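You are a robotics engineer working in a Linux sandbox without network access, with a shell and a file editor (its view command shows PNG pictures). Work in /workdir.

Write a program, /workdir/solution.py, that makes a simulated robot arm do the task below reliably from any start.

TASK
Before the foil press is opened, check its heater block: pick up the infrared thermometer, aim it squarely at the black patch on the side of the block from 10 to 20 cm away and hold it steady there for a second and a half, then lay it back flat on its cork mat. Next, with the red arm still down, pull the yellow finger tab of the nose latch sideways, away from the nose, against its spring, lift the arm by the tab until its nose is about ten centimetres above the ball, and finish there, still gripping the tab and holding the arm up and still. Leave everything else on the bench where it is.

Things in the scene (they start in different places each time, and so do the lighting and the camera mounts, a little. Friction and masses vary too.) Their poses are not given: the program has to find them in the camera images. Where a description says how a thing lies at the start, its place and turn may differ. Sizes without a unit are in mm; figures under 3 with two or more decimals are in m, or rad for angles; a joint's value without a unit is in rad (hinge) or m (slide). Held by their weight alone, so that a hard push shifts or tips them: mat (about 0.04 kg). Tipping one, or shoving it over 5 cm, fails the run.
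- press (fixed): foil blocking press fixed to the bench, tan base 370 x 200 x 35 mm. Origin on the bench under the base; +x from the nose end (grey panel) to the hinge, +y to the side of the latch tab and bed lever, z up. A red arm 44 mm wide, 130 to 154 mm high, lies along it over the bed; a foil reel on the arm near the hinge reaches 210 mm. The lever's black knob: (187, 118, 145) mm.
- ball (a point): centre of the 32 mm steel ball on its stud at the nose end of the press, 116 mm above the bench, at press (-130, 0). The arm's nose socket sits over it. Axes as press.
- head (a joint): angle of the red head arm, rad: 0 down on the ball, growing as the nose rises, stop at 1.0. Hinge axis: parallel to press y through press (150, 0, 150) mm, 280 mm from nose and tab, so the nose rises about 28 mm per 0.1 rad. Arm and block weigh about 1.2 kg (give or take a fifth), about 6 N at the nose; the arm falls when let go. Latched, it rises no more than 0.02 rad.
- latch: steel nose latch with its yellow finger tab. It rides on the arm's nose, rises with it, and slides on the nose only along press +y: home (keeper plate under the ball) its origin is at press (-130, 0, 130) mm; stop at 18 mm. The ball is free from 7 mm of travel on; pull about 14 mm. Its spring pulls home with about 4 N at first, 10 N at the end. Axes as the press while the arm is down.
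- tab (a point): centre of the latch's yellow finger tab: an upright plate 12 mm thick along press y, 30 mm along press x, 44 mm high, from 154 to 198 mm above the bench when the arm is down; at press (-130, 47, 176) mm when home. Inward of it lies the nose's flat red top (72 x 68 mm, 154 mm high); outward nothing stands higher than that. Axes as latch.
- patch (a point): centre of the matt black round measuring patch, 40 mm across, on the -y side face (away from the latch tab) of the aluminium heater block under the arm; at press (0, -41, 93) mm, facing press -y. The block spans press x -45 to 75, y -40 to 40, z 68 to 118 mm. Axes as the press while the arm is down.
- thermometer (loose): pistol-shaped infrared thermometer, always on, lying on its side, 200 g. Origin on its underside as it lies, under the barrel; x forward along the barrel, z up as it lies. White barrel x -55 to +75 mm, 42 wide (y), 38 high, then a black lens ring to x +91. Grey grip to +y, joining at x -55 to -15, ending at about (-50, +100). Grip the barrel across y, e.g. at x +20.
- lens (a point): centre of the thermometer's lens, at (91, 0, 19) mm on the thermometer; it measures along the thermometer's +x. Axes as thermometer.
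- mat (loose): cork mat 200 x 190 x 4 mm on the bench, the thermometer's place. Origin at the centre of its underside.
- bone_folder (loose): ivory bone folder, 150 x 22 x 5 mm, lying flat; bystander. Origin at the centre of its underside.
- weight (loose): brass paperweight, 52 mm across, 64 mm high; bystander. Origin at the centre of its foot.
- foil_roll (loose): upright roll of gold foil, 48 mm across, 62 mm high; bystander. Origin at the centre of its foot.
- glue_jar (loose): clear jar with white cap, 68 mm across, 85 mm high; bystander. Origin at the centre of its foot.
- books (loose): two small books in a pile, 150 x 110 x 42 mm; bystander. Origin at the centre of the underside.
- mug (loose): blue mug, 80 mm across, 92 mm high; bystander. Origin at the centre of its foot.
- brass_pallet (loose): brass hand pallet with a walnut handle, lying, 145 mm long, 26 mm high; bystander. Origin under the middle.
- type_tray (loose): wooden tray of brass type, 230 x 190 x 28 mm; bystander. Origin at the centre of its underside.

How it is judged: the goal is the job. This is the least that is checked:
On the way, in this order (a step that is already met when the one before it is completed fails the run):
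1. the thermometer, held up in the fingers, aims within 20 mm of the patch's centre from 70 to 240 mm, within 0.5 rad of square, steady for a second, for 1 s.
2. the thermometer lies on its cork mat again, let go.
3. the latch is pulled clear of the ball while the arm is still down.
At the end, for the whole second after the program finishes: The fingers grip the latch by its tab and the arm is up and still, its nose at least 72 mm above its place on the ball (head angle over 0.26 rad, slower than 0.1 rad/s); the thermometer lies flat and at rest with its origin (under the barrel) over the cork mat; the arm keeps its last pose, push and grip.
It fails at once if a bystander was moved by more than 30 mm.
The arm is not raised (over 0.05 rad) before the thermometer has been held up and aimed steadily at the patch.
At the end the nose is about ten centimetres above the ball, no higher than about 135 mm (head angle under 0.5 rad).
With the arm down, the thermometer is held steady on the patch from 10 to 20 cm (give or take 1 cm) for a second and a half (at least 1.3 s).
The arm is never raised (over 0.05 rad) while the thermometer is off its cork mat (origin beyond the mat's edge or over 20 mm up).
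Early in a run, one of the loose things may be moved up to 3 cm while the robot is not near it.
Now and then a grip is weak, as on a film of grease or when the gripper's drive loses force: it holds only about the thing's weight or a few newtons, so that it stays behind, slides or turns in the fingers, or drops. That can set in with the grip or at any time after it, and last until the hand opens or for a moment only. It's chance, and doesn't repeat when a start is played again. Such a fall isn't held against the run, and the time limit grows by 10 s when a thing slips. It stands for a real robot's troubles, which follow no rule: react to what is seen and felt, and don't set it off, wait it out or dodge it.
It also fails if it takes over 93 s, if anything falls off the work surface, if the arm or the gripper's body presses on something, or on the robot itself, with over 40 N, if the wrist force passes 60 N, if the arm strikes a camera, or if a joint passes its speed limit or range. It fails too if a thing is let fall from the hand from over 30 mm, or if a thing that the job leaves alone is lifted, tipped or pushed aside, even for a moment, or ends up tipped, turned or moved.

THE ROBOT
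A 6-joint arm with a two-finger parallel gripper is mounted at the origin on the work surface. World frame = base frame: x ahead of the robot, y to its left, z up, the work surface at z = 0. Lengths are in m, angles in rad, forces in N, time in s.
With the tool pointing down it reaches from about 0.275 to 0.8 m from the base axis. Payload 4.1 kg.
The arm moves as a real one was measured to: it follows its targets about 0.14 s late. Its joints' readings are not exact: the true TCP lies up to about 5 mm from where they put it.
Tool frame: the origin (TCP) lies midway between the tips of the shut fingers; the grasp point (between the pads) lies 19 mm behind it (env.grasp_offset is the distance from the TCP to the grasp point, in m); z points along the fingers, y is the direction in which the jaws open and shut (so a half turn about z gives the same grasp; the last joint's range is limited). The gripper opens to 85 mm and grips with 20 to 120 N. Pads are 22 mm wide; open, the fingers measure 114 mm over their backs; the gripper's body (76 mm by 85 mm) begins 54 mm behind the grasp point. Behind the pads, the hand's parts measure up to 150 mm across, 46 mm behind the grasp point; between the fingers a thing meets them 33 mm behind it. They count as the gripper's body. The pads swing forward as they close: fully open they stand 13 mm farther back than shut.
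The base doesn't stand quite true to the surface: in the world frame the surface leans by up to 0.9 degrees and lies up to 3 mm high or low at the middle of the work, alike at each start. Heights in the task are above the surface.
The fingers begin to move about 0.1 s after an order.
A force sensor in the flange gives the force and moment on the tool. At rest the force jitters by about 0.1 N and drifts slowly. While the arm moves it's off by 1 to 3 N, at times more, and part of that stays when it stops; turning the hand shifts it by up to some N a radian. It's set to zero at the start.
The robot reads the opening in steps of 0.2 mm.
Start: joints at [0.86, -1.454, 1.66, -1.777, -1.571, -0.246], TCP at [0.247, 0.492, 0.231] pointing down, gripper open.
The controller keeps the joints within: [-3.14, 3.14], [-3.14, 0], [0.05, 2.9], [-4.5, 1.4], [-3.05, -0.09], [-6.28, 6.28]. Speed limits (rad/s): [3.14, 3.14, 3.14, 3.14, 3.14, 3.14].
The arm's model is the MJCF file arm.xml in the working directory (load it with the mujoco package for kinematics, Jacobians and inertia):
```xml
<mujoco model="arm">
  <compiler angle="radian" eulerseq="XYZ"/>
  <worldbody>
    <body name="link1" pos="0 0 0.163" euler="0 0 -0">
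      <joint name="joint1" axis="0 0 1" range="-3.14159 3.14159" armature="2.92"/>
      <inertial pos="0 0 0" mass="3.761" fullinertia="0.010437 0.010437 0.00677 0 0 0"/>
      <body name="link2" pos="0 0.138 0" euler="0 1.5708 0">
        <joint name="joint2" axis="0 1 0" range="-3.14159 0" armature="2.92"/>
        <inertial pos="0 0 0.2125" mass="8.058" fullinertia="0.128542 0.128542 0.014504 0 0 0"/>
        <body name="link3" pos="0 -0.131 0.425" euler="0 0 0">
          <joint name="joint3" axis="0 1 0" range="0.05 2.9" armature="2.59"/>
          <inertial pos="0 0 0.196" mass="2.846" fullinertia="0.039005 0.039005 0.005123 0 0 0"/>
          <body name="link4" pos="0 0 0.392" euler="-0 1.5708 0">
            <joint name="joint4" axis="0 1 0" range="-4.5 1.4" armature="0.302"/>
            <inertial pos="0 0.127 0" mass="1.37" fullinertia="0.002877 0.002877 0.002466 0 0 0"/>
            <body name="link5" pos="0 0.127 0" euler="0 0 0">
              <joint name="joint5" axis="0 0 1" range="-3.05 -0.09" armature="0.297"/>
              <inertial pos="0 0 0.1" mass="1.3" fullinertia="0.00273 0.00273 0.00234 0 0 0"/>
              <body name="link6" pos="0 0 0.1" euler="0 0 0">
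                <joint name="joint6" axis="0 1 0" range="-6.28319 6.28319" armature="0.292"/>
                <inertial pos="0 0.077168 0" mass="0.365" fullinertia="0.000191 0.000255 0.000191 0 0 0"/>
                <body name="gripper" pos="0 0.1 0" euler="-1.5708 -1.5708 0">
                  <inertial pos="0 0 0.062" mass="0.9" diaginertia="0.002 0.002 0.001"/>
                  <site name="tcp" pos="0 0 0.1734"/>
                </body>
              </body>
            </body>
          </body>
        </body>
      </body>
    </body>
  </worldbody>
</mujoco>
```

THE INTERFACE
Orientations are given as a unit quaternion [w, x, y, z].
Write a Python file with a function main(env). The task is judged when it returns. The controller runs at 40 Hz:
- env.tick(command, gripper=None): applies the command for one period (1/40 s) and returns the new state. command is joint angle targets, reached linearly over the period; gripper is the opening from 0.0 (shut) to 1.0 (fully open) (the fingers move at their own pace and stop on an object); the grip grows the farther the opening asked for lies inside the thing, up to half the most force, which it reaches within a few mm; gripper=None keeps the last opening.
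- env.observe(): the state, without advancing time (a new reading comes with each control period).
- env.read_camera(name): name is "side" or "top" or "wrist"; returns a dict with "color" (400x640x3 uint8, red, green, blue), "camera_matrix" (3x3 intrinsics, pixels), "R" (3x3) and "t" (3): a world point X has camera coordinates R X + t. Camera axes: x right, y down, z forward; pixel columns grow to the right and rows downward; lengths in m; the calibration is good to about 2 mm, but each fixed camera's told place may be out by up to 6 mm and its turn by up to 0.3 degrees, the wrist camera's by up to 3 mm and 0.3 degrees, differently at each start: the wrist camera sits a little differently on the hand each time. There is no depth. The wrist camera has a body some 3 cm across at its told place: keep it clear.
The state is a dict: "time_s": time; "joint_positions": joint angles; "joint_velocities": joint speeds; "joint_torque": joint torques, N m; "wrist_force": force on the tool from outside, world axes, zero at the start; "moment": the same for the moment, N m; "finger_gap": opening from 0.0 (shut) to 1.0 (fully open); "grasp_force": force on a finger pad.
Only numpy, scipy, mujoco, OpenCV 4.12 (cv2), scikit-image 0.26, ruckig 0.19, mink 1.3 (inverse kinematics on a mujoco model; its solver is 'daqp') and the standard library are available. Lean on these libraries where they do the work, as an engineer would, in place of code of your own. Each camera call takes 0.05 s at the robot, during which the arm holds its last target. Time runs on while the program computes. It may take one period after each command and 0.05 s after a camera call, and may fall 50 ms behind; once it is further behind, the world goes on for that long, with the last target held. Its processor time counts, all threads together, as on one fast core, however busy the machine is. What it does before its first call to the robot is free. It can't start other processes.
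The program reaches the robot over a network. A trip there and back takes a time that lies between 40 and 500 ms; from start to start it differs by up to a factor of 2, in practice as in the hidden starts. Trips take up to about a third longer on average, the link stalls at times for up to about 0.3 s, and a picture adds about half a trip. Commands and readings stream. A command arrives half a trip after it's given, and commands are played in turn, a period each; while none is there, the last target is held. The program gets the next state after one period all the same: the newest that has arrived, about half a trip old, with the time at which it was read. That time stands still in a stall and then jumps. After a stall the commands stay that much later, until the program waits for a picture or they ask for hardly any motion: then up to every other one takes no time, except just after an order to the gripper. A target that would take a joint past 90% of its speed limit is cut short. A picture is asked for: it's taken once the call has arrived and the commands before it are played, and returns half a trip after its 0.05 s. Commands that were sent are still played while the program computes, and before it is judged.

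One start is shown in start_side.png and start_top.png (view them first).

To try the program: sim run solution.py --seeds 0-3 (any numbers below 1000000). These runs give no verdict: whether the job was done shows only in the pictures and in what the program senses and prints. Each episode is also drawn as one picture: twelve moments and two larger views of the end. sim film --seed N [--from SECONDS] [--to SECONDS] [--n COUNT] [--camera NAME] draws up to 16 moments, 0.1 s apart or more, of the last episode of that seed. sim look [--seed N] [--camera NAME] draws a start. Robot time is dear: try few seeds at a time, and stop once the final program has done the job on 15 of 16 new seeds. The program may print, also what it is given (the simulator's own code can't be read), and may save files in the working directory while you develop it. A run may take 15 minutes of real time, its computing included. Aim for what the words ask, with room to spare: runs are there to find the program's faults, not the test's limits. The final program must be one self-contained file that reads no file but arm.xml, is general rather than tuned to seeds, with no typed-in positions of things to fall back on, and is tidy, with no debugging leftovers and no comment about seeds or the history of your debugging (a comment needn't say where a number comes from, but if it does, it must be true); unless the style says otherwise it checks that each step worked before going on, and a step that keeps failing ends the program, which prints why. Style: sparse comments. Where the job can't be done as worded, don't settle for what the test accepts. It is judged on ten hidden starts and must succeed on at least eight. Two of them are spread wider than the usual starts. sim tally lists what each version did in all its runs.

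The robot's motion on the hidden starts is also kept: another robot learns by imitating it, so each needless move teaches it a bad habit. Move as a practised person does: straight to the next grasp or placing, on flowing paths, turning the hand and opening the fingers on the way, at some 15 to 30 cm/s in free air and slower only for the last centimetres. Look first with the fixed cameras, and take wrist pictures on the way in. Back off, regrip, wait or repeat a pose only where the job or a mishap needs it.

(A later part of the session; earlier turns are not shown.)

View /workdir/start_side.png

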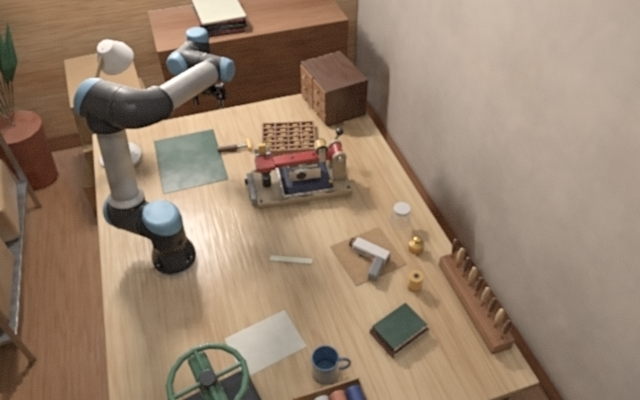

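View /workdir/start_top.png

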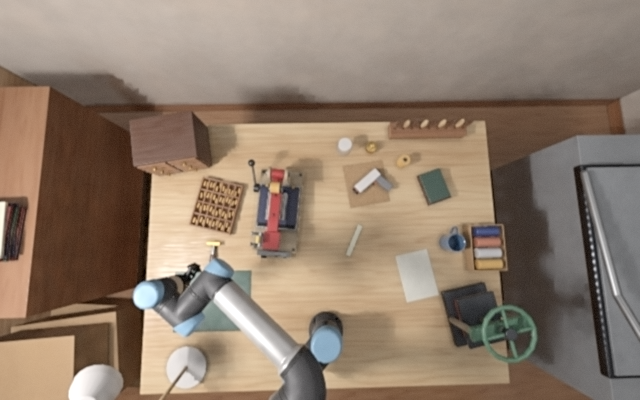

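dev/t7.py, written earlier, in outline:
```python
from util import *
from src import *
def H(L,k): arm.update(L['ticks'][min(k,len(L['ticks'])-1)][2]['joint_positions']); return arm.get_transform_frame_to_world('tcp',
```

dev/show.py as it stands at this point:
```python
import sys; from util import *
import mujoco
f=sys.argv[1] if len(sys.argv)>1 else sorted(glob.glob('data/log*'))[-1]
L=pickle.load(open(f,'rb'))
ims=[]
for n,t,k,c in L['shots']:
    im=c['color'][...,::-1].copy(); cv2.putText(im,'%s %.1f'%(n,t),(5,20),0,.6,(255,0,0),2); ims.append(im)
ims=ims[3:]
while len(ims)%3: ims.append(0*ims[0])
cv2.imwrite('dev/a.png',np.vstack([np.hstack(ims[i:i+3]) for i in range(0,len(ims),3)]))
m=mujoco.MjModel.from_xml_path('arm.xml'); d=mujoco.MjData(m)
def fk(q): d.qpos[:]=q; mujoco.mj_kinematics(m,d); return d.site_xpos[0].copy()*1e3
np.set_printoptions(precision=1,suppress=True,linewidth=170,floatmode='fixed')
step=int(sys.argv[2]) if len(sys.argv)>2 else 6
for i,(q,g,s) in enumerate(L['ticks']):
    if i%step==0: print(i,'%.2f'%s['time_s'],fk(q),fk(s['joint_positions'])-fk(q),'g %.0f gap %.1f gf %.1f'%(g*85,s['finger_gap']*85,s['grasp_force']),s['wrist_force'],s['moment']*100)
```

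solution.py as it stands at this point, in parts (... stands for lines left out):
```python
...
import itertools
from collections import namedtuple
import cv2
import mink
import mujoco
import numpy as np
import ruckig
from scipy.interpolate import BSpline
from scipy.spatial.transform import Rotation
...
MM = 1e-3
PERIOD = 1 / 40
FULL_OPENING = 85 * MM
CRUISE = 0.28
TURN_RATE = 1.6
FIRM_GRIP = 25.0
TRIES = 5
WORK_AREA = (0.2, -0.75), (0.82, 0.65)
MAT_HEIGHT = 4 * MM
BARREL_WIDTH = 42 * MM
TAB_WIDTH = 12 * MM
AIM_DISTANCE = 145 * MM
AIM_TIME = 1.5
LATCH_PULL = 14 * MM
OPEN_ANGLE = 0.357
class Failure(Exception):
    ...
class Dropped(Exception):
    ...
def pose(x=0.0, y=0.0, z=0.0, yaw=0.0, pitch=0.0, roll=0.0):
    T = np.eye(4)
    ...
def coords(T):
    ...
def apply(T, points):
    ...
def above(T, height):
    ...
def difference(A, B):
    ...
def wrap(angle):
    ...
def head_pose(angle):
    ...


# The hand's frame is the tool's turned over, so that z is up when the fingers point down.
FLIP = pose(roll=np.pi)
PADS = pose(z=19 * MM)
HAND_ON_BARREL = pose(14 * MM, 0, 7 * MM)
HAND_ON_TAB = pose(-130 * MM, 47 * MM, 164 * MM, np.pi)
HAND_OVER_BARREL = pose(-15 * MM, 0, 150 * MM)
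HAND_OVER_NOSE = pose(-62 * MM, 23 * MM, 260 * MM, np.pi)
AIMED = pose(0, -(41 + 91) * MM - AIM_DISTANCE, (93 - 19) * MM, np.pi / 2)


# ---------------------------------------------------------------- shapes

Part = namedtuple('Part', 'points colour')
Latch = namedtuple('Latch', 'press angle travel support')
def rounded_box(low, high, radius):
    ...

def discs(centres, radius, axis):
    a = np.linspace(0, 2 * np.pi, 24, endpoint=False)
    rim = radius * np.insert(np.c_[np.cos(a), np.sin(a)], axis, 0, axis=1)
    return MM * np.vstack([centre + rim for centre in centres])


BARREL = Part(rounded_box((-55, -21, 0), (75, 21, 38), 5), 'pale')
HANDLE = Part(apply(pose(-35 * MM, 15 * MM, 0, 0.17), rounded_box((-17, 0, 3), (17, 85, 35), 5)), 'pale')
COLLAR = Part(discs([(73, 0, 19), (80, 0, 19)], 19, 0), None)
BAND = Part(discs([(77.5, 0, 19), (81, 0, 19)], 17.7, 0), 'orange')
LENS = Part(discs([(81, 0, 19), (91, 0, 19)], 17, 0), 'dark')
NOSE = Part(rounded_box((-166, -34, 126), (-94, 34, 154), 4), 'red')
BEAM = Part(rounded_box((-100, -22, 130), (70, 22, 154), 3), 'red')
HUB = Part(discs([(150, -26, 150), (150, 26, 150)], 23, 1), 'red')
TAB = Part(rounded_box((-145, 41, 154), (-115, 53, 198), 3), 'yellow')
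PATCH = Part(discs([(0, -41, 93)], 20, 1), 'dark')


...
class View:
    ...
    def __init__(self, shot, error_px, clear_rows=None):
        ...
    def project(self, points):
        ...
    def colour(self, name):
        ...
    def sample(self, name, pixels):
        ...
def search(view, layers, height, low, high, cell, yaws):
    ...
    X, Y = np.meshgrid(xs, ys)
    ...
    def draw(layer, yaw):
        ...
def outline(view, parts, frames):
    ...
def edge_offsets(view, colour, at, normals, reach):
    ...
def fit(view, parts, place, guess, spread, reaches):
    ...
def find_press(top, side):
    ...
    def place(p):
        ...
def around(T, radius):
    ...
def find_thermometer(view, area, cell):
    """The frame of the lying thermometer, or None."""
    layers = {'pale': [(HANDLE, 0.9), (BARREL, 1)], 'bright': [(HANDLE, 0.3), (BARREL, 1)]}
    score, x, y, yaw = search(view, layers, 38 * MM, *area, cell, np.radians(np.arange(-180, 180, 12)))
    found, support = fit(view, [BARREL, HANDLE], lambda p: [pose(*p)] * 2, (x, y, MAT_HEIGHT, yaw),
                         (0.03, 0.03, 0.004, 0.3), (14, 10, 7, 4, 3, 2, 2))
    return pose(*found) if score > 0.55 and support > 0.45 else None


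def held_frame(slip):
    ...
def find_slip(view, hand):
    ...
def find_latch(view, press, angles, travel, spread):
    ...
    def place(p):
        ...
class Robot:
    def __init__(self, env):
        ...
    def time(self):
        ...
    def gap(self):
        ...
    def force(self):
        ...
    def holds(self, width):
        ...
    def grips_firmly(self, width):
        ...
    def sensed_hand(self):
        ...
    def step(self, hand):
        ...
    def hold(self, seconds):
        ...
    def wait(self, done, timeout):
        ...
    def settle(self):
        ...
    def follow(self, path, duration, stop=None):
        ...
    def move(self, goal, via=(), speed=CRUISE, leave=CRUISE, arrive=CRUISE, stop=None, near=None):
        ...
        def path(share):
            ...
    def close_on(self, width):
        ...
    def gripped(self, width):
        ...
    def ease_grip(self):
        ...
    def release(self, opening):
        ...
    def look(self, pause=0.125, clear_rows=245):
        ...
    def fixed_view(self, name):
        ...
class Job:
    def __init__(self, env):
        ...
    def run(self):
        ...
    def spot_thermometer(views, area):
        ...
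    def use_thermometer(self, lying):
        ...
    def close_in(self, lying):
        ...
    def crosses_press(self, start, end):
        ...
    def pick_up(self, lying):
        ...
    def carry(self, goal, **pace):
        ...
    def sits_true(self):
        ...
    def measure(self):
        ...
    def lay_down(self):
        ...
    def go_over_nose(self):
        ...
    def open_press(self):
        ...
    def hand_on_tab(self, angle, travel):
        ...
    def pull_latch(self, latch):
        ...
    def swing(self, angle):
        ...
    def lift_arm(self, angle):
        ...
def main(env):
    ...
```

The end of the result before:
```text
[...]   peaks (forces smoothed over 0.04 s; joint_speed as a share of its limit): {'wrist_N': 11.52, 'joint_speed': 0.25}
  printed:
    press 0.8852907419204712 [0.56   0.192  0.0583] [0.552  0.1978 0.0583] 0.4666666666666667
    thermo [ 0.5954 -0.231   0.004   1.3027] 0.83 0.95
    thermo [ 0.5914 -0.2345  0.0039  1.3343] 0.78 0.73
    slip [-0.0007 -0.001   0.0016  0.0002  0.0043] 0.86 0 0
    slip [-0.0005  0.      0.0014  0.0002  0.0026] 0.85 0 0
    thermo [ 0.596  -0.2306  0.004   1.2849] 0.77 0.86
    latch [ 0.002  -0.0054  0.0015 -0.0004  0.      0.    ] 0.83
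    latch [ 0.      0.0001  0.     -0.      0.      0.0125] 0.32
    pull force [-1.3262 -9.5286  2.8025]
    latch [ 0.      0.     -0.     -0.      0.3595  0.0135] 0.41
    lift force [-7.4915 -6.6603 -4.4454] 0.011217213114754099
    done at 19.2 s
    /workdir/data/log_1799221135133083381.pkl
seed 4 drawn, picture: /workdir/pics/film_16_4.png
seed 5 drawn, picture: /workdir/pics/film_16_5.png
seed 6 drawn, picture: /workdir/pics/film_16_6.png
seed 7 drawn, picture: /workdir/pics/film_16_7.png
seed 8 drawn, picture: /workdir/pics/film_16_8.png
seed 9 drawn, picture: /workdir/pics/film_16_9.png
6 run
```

```bash
cd /workdir; cat > dev/t8.py <<'E'
from t7 import *
r=[];r2=[]
for f in ('data/log_1799221133993318489.pkl','data/log_1799221134047673436.pkl'):
    L=pickle.load(open(f,'rb')); W=[s for s in L['shots'] if s[0]=='wrist']
    v=View(W[0][3],2,245); h=H(L,W[0][2]); T=find_thermometer(v,around(h,.1),.004)
    row=[overlay(v,[BARREL,HANDLE],[T]*2,(140,20,220,260),3,n) for n in(None,'pale')]
    v=View(W[1][3],2,280); h=H(L,W[1][2]); s=find_slip(v,h); P=[BARREL,COLLAR,BAND,LENS]
    row+=[overlay(v,P,[h@held_frame(s)]*4,(190,40,170,260),3,n) for n in(None,)]
    r.append(np.hstack(row))
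cv2.imwrite('dev/a.png',np.vstack(r))
E
python dev/t8.py; python dev/show.py data/log_1799221102356407445.pkl 3 | sed -n 108,150p;  python dev/t8.py >/dev/null
```

View /workdir/dev/a.png

```text
thermo [ 0.5596 -0.2508  0.0063  1.3989] 0.75 0.73
slip [ 0.0032  0.0002 -0.0039 -0.0009  0.0295] 0.77 0.25 -0.015
thermo [ 0.4792 -0.2928  0.008   1.2468] 0.71 0.69
slip [0.0019 0.0016 0.0013 0.0015 0.0375] 0.8 0 0
321 9.88 [473.8 -56.4  81.0] [-0.1  0.0 -0.1] g 0 gap 41.0 gf 60.7 [-0.3  0.5 -1.8] [ 0.8 -2.4 -0.5]
324 9.95 [473.8 -56.4  81.0] [-0.1  0.0 -0.1] g 0 gap 41.0 gf 60.7 [-0.4  0.5 -1.6] [ 1.4 -1.7  0.5]
327 10.03 [473.8 -56.4  81.0] [-0.1  0.0 -0.1] g 0 gap 41.0 gf 60.7 [-0.3  0.5 -1.7] [ 1.0 -2.2  0.3]
330 10.09 [473.8 -56.4  81.0] [-0.1  0.0 -0.1] g 0 gap 41.0 gf 60.7 [-0.3  0.4 -1.8] [ 0.6 -2.3  0.3]
333 10.15 [473.8 -56.4  81.0] [-0.1  0.0 -0.1] g 0 gap 41.0 gf 60.7 [-0.4  0.4 -1.9] [ 1.3 -1.6 -0.2]
336 10.26 [473.8 -56.4  81.0] [-0.1  0.0 -0.1] g 0 gap 41.0 gf 60.7 [-0.4  0.5 -2.0] [ 1.6 -1.9 -0.3]
339 10.32 [473.8 -56.4  81.0] [-0.1  0.0 -0.1] g 0 gap 41.0 gf 60.7 [-0.4  0.7 -1.7] [ 1.0 -2.2  0.3]
342 10.68 [473.8 -56.4  81.3] [-0.1  0.1 -0.4] g 0 gap 41.0 gf 60.7 [-0.4  0.5 -1.8] [ 1.9 -1.9 -0.6]
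345 10.75 [473.8 -58.0  82.8] [-0.1  1.7 -1.9] g 0 gap 41.0 gf 60.7 [-0.4  0.6 -1.8] [ 1.0 -1.9 -0.0]
348 10.82 [473.8 -63.6  84.6] [-0.1  7.3 -3.7] g 0 gap 41.0 gf 60.7 [-0.2  0.5 -1.8] [ 1.4 -2.6 -0.0]
351 10.89 [473.9 -74.1  86.2] [-0.2 17.7 -5.1] g 0 gap 41.0 gf 60.7 [-0.4  0.9 -2.0] [ 4.3 -1.3 -0.8]
354 10.95 [473.9 -89.3  87.3] [-0.2 32.4 -5.7] g 0 gap 41.0 gf 60.7 [-0.1  1.2 -2.2] [ 8.8 -2.1 -0.7]
357 11.04 [ 473.9 -108.1   87.9] [-0.2 48.1 -4.8] g 0 gap 41.0 gf 60.7 [-0.6  2.0 -1.9] [14.7 -1.7 -0.3]
360 11.12 [ 473.9 -128.8   87.8] [-0.2 61.7 -3.1] g 0 gap 41.0 gf 60.7 [-0.6  2.1 -2.1] [19.2 -2.6 -0.5]
363 11.20 [ 474.0 -149.7   87.1] [-0.1 71.5 -1.0] g 0 gap 41.0 gf 60.7 [-1.4  2.0 -0.9] [18.5 -1.5 -0.4]
366 11.27 [ 474.0 -170.5   85.8] [ 0.0 79.4  1.3] g 0 gap 41.0 gf 60.6 [-1.0  1.4 -0.6] [13.7 -1.5 -0.5]
369 11.35 [ 474.1 -191.3   83.8] [ 0.1 81.1  3.7] g 0 gap 41.0 gf 60.6 [-0.4  1.3 -1.2] [ 9.3 -2.5 -0.7]
372 11.37 [ 474.1 -212.1   81.3] [ 0.1 97.6  6.3] g 0 gap 41.0 gf 60.6 [-0.8  1.7 -2.1] [ 8.8 -1.8  0.6]
375 11.37 [ 474.1 -232.7   77.9] [  0.1 118.3   9.7] g 0 gap 41.0 gf 60.6 [-0.8  1.7 -2.1] [ 8.8 -1.8  0.6]
378 11.37 [ 474.2 -253.2   73.8] [  0.1 138.7  13.8] g 0 gap 41.0 gf 60.6 [-0.8  1.7 -2.1] [ 8.8 -1.8  0.6]
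381 11.64 [ 474.2 -273.4   68.5] [-0.1 95.2 16.3] g 0 gap 41.0 gf 60.6 [-0.4 -0.5 -0.9] [-23.3  -0.2   0.4]
384 11.72 [ 474.2 -293.2   61.7] [ -0.3 110.7  22.7] g 41 gap 41.0 gf 60.6 [-0.8  0.1 -2.0] [-2.6 -0.4  0.4]
387 11.78 [ 474.3 -312.2   52.8] [ -0.3 126.1  31.3] g 41 gap 41.0 gf 60.6 [-0.7  2.8 -2.4] [39.4 -1.4 -0.8]
390 11.87 [ 474.3 -327.2   42.4] [ -0.0 126.9  40.3] g 41 gap 41.0 gf 60.6 [-1.4  2.0 -1.5] [19.3 -0.3 -0.3]
393 11.93 [ 474.3 -335.7   33.0] [  0.1 121.6  47.7] g 41 gap 41.0 gf 60.6 [ 0.1  0.8 -1.4] [ 8.6 -1.5  0.4]
396 12.02 [ 474.3 -339.9   25.4] [  0.2 101.9  51.2] g 41 gap 41.0 gf 60.6 [-0.8  1.3 -1.6] [ 3.2 -1.5 -0.3]
399 12.09 [ 474.3 -341.7   19.8] [ 0.3 83.6 52.3] g 41 gap 41.0 gf 60.6 [-0.7  1.3 -1.1] [ 2.4 -1.4 -0.7]
402 12.17 [ 474.3 -342.3   16.1] [ 0.3 64.2 50.2] g 41 gap 41.0 gf 60.6 [-0.5  0.9 -1.6] [-0.6 -0.5  0.0]
405 12.24 [ 474.3 -342.5   14.0] [ 0.4 45.0 44.9] g 41 gap 41.0 gf 60.6 [-0.4  1.3 -0.5] [-4.9 -0.8 -0.2]
408 12.32 [ 474.3 -342.5   12.9] [ 0.3 27.9 36.9] g 41 gap 41.0 gf 60.6 [-0.4 -0.6 -1.5] [-17.1  -0.9   0.2]
411 12.39 [ 474.3 -342.5   12.4] [ 0.1 15.5 27.8] g 41 gap 41.0 gf 60.6 [-1.0  0.2 -1.7] [-15.8  -0.1   0.3]
414 12.47 [ 474.3 -342.5   12.2] [-0.1  7.1 18.4] g 41 gap 41.2 gf 46.1 [-1.1 -0.7 -1.8] [-11.4  -0.2   0.9]
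417 12.54 [ 474.3 -342.5   12.2] [-0.2  3.6 12.3] g 41 gap 41.2 gf 45.5 [-0.7  0.2 -2.5] [-5.6 -0.8 -0.4]
420 12.62 [ 474.3 -342.5   12.2] [-0.2  1.6  7.2] g 64 gap 41.2 gf 45.5 [ 0.0  0.7 -2.0] [-0.9 -1.5 -0.5]
423 12.70 [ 474.3 -342.5   12.2] [-0.2  0.6  3.6] g 64 gap 41.2 gf 45.5 [-0.7  0.7 -1.4] [ 0.6 -0.4  0.6]
426 12.75 [ 474.3 -342.5   12.2] [-0.2  0.4  2.2] g 64 gap 41.2 gf 45.5 [-0.4  0.9 -1.4] [ 2.1 -2.0 -0.5]
429 12.84 [ 474.3 -342.5   12.2] [-0.1  0.2  0.7] g 64 gap 41.2 gf 45.5 [-0.4  0.9 -1.5] [ 2.1 -1.0 -0.0]
432 12.91 [ 474.3 -342.5   12.2] [-0.0  0.1  0.3] g 64 gap 41.2 gf 46.3 [-1.8  2.8  4.6] [43.6 44.1 -5.2]
435 12.99 [ 474.3 -342.5   12.2] [0.0 0.0 0.2] g 64 gap 46.9 gf 0.0 [-0.6  1.0  0.3] [ 1.7  2.2 -0.5]
438 13.03 [ 474.3 -342.5   12.3] [-0.0  0.0 -0.0] g 64 gap 53.1 gf 0.0 [-0.7  1.2  0.4] [ 1.5  1.5 -0.3]
441 13.15 [ 474.3 -342.5   13.6] [ 0.0  0.0 -1.4] g 64 gap 63.9 gf 0.0 [-0.6  1.0  0.4] [1.2 1.5 0.2]
444 13.21 [ 474.3 -342.5   18.2] [-0.0  0.0 -6.0] g 64 gap 64.1 gf 0.0 [-0.5  0.9  0.5] [ 0.6  1.4 -0.1]
447 13.30 [ 474.3 -342.5   27.2] [ -0.0  -0.1 -15.0] g 64 gap 64.1 gf 0.0 [-0.5  1.0  0.5] [ 0.8  1.9 -0.5]
```

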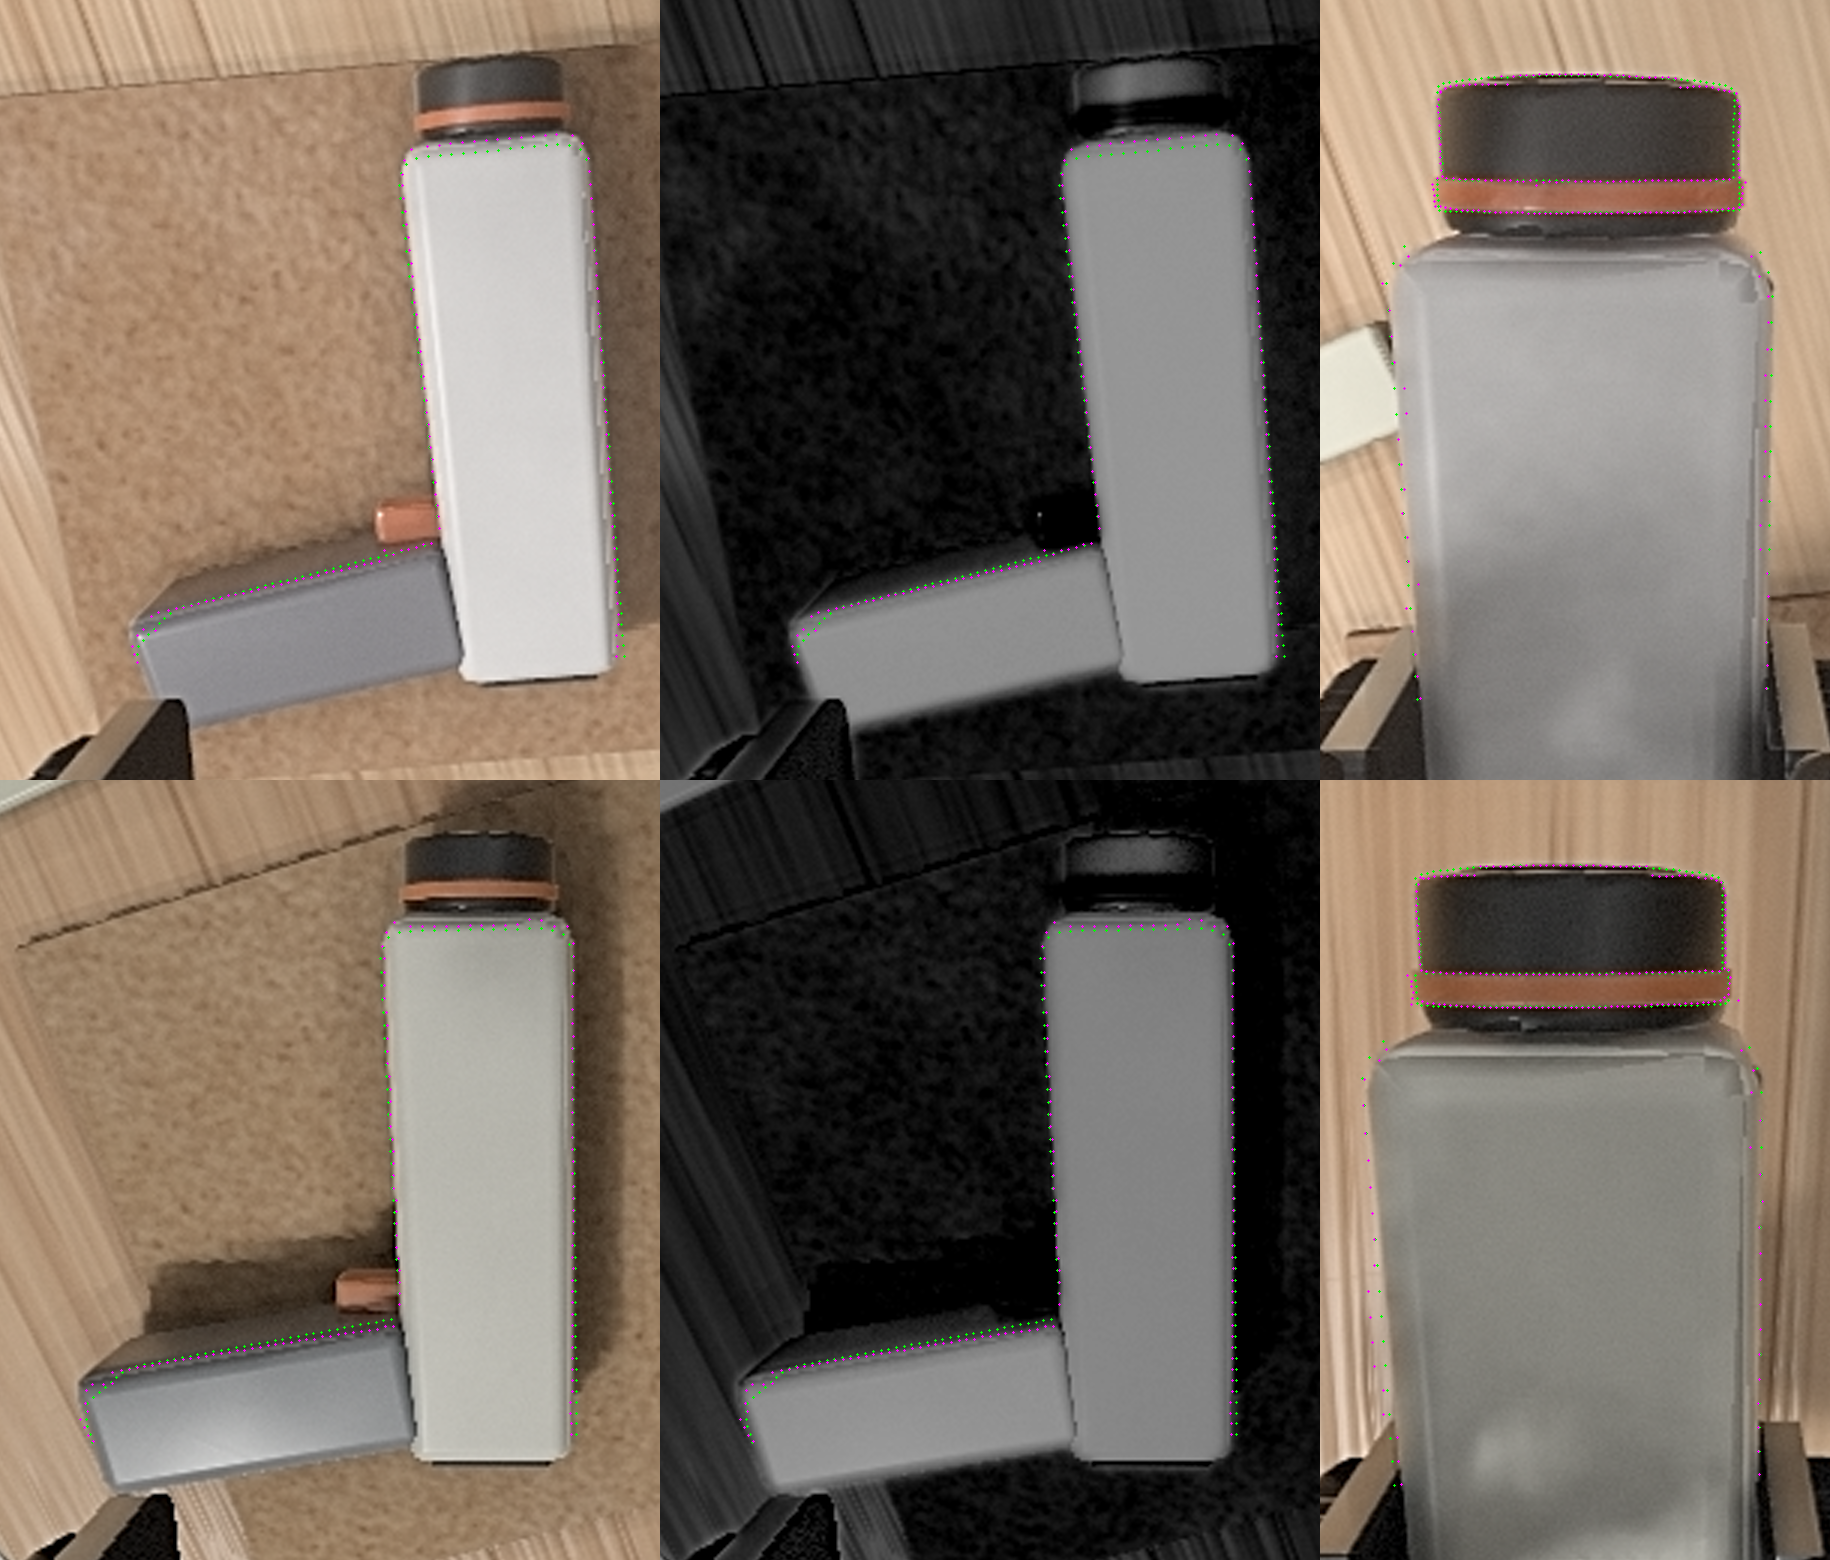

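```bash
cd /workdir; python - <<'E'
s=open('dev/src.py').read()
def rep(a,b,n=1):
    global s
    assert s.count(a)>=1,a
    s=s.replace(a,b)
def between(a,b,new):
    global s
    i=s.index(a); j=s.index(b,i); s=s[:i]+new+s[j:]
rep("BARREL = Part(rounded_box((-55, -21, 0), (75, 21, 38), 5), 'pale')","# The thermometer's glossy flanks mirror the mat, so only its upper faces are modelled.\nBARREL = Part(rounded_box((-55, -21, 24), (75, 21, 38), 5), 'pale')")
rep("rounded_box((-17, 0, 3), (17, 85, 35), 5)","rounded_box((-17, 0, 25), (17, 85, 35), 5)")
rep("NOSE = Part(","THERMOMETER = [BARREL, HANDLE, COLLAR, BAND, LENS]\nNOSE = Part(")
rep("pose(-15 * MM, 0, 150 * MM)","pose(-22 * MM, 0, 160 * MM)")
rep("""    found, support = fit(view, [BARREL, HANDLE], lambda p: [pose(*p)] * 2,""","""    parts = THERMOMETER if view.centre[2] < 0.6 else THERMOMETER[:2]
    found, support = fit(view, parts, lambda p: [pose(*p)] * len(parts),""")
open('dev/src.py','w').write(s)
E
cat > dev/t9.py <<'E'
from t7 import *
r=[]
for f in sorted(glob.glob('data/log*')):
    L=pickle.load(open(f,'rb')); W=[s for s in L['shots'] if s[0]=='wrist' and s[2]>0]
    v=View(W[0][3],2,250); h=H(L,W[0][2]); T=find_thermometer(v,around(h,.1),.004)
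    r.append(overlay(v,THERMOMETER,[T]*5,(140,20,220,260),2))
    v=View(W[1][3],2,280); h=H(L,W[1][2]); s=find_slip(v,h)
    k=next(i for i,t in enumerate(L['ticks']) if t[2]['grasp_force']>50); print('      in hand by hover', coords(np.linalg.inv(H(L,k))@T@HAND_ON_BARREL))
r.append(0*r[0]); cv2.imwrite('dev/a.png',np.vstack([np.hstack(r[i*4:i*4+4]) for i in range(3)]))
E
python dev/t9.py
```

View /workdir/dev/a.png

```text
thermo [ 0.4406 -0.2419  0.0056  1.4271] 0.76 0.63
slip [-0.0002  0.0001  0.0027  0.016   0.026 ] 0.87 0 0
      in hand by hover [ 0.002  -0.0002  0.0018  0.0133 -0.0001  0.0003]
thermo [ 0.6393 -0.2631  0.0034  0.9208] 0.76 0.66
slip [-0.0007  0.0002 -0.0003  0.0038  0.0141] 0.8 0 0
      in hand by hover [ 0.0011 -0.      0.0007  0.0063 -0.      0.0004]
thermo [ 0.5763 -0.4091  0.0049  1.6044] 0.69 0.84
slip [-0.0001  0.0021  0.0035  0.019   0.0514] 0.83 0 0
      in hand by hover [ 0.0004 -0.0001  0.0019  0.0125 -0.0006  0.0006]
thermo [ 0.5563 -0.4062  0.0045  0.8638] 0.78 0.65
slip [-0.0004 -0.0008  0.0014  0.008   0.0161] 0.84 0 0
      in hand by hover [ 0.0012 -0.0001  0.0006  0.0066 -0.0001  0.0002]
thermo [ 0.4998 -0.2873  0.0042 -1.8974] 0.74 0.74
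slip [0.0004 0.0002 0.0009 0.0047 0.0107] 0.9 0 0
      in hand by hover [-0.0001 -0.0001 -0.0003 -0.0013  0.0003 -0.0004]
thermo [ 0.4417 -0.1948  0.0029  1.0156] 0.75 0.69
slip [-0.0007 -0.0004  0.0005  0.0019  0.0085] 0.83 0 0
      in hand by hover [-0.0007  0.0001 -0.0008  0.0041 -0.0001  0.0004]
thermo [ 0.4739 -0.357   0.0046  1.5395] 0.82 0.64
slip [0.0002 0.0009 0.0016 0.0124 0.05  ] 0.92 0 0
      in hand by hover [-0.0004  0.0001 -0.0009  0.0034 -0.0005  0.0004]
thermo [ 0.5675 -0.3329  0.0051  1.9291] 0.75 0.63
slip [-0.0003 -0.0006  0.002   0.01    0.0162] 0.87 0 0
      in hand by hover [-0.0004 -0.     -0.0001  0.0077 -0.0005  0.0002]
thermo [ 0.5603 -0.246   0.005   1.3935] 0.75 0.67
slip [ 0.0032  0.0002 -0.0039 -0.0008  0.0295] 0.77 0.25 -0.015
      in hand by hover [ 0.0045  0.0002 -0.0019 -0.0057 -0.0003  0.0005]
thermo [ 0.4799 -0.2895  0.0051  1.2354] 0.71 0.7
slip [0.0019 0.0016 0.0013 0.0016 0.0375] 0.8 0.25 -0.015
      in hand by hover [ 0.0012  0.0003 -0.0015 -0.0031 -0.0004  0.0006]
thermo [ 0.592  -0.2329  0.0045  1.3387] 0.77 0.66
slip [-0.0007 -0.001   0.0016 -0.0001  0.004 ] 0.85 0 0
      in hand by hover [ 0.0018  0.      0.0004  0.0044 -0.0002  0.0003]
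```

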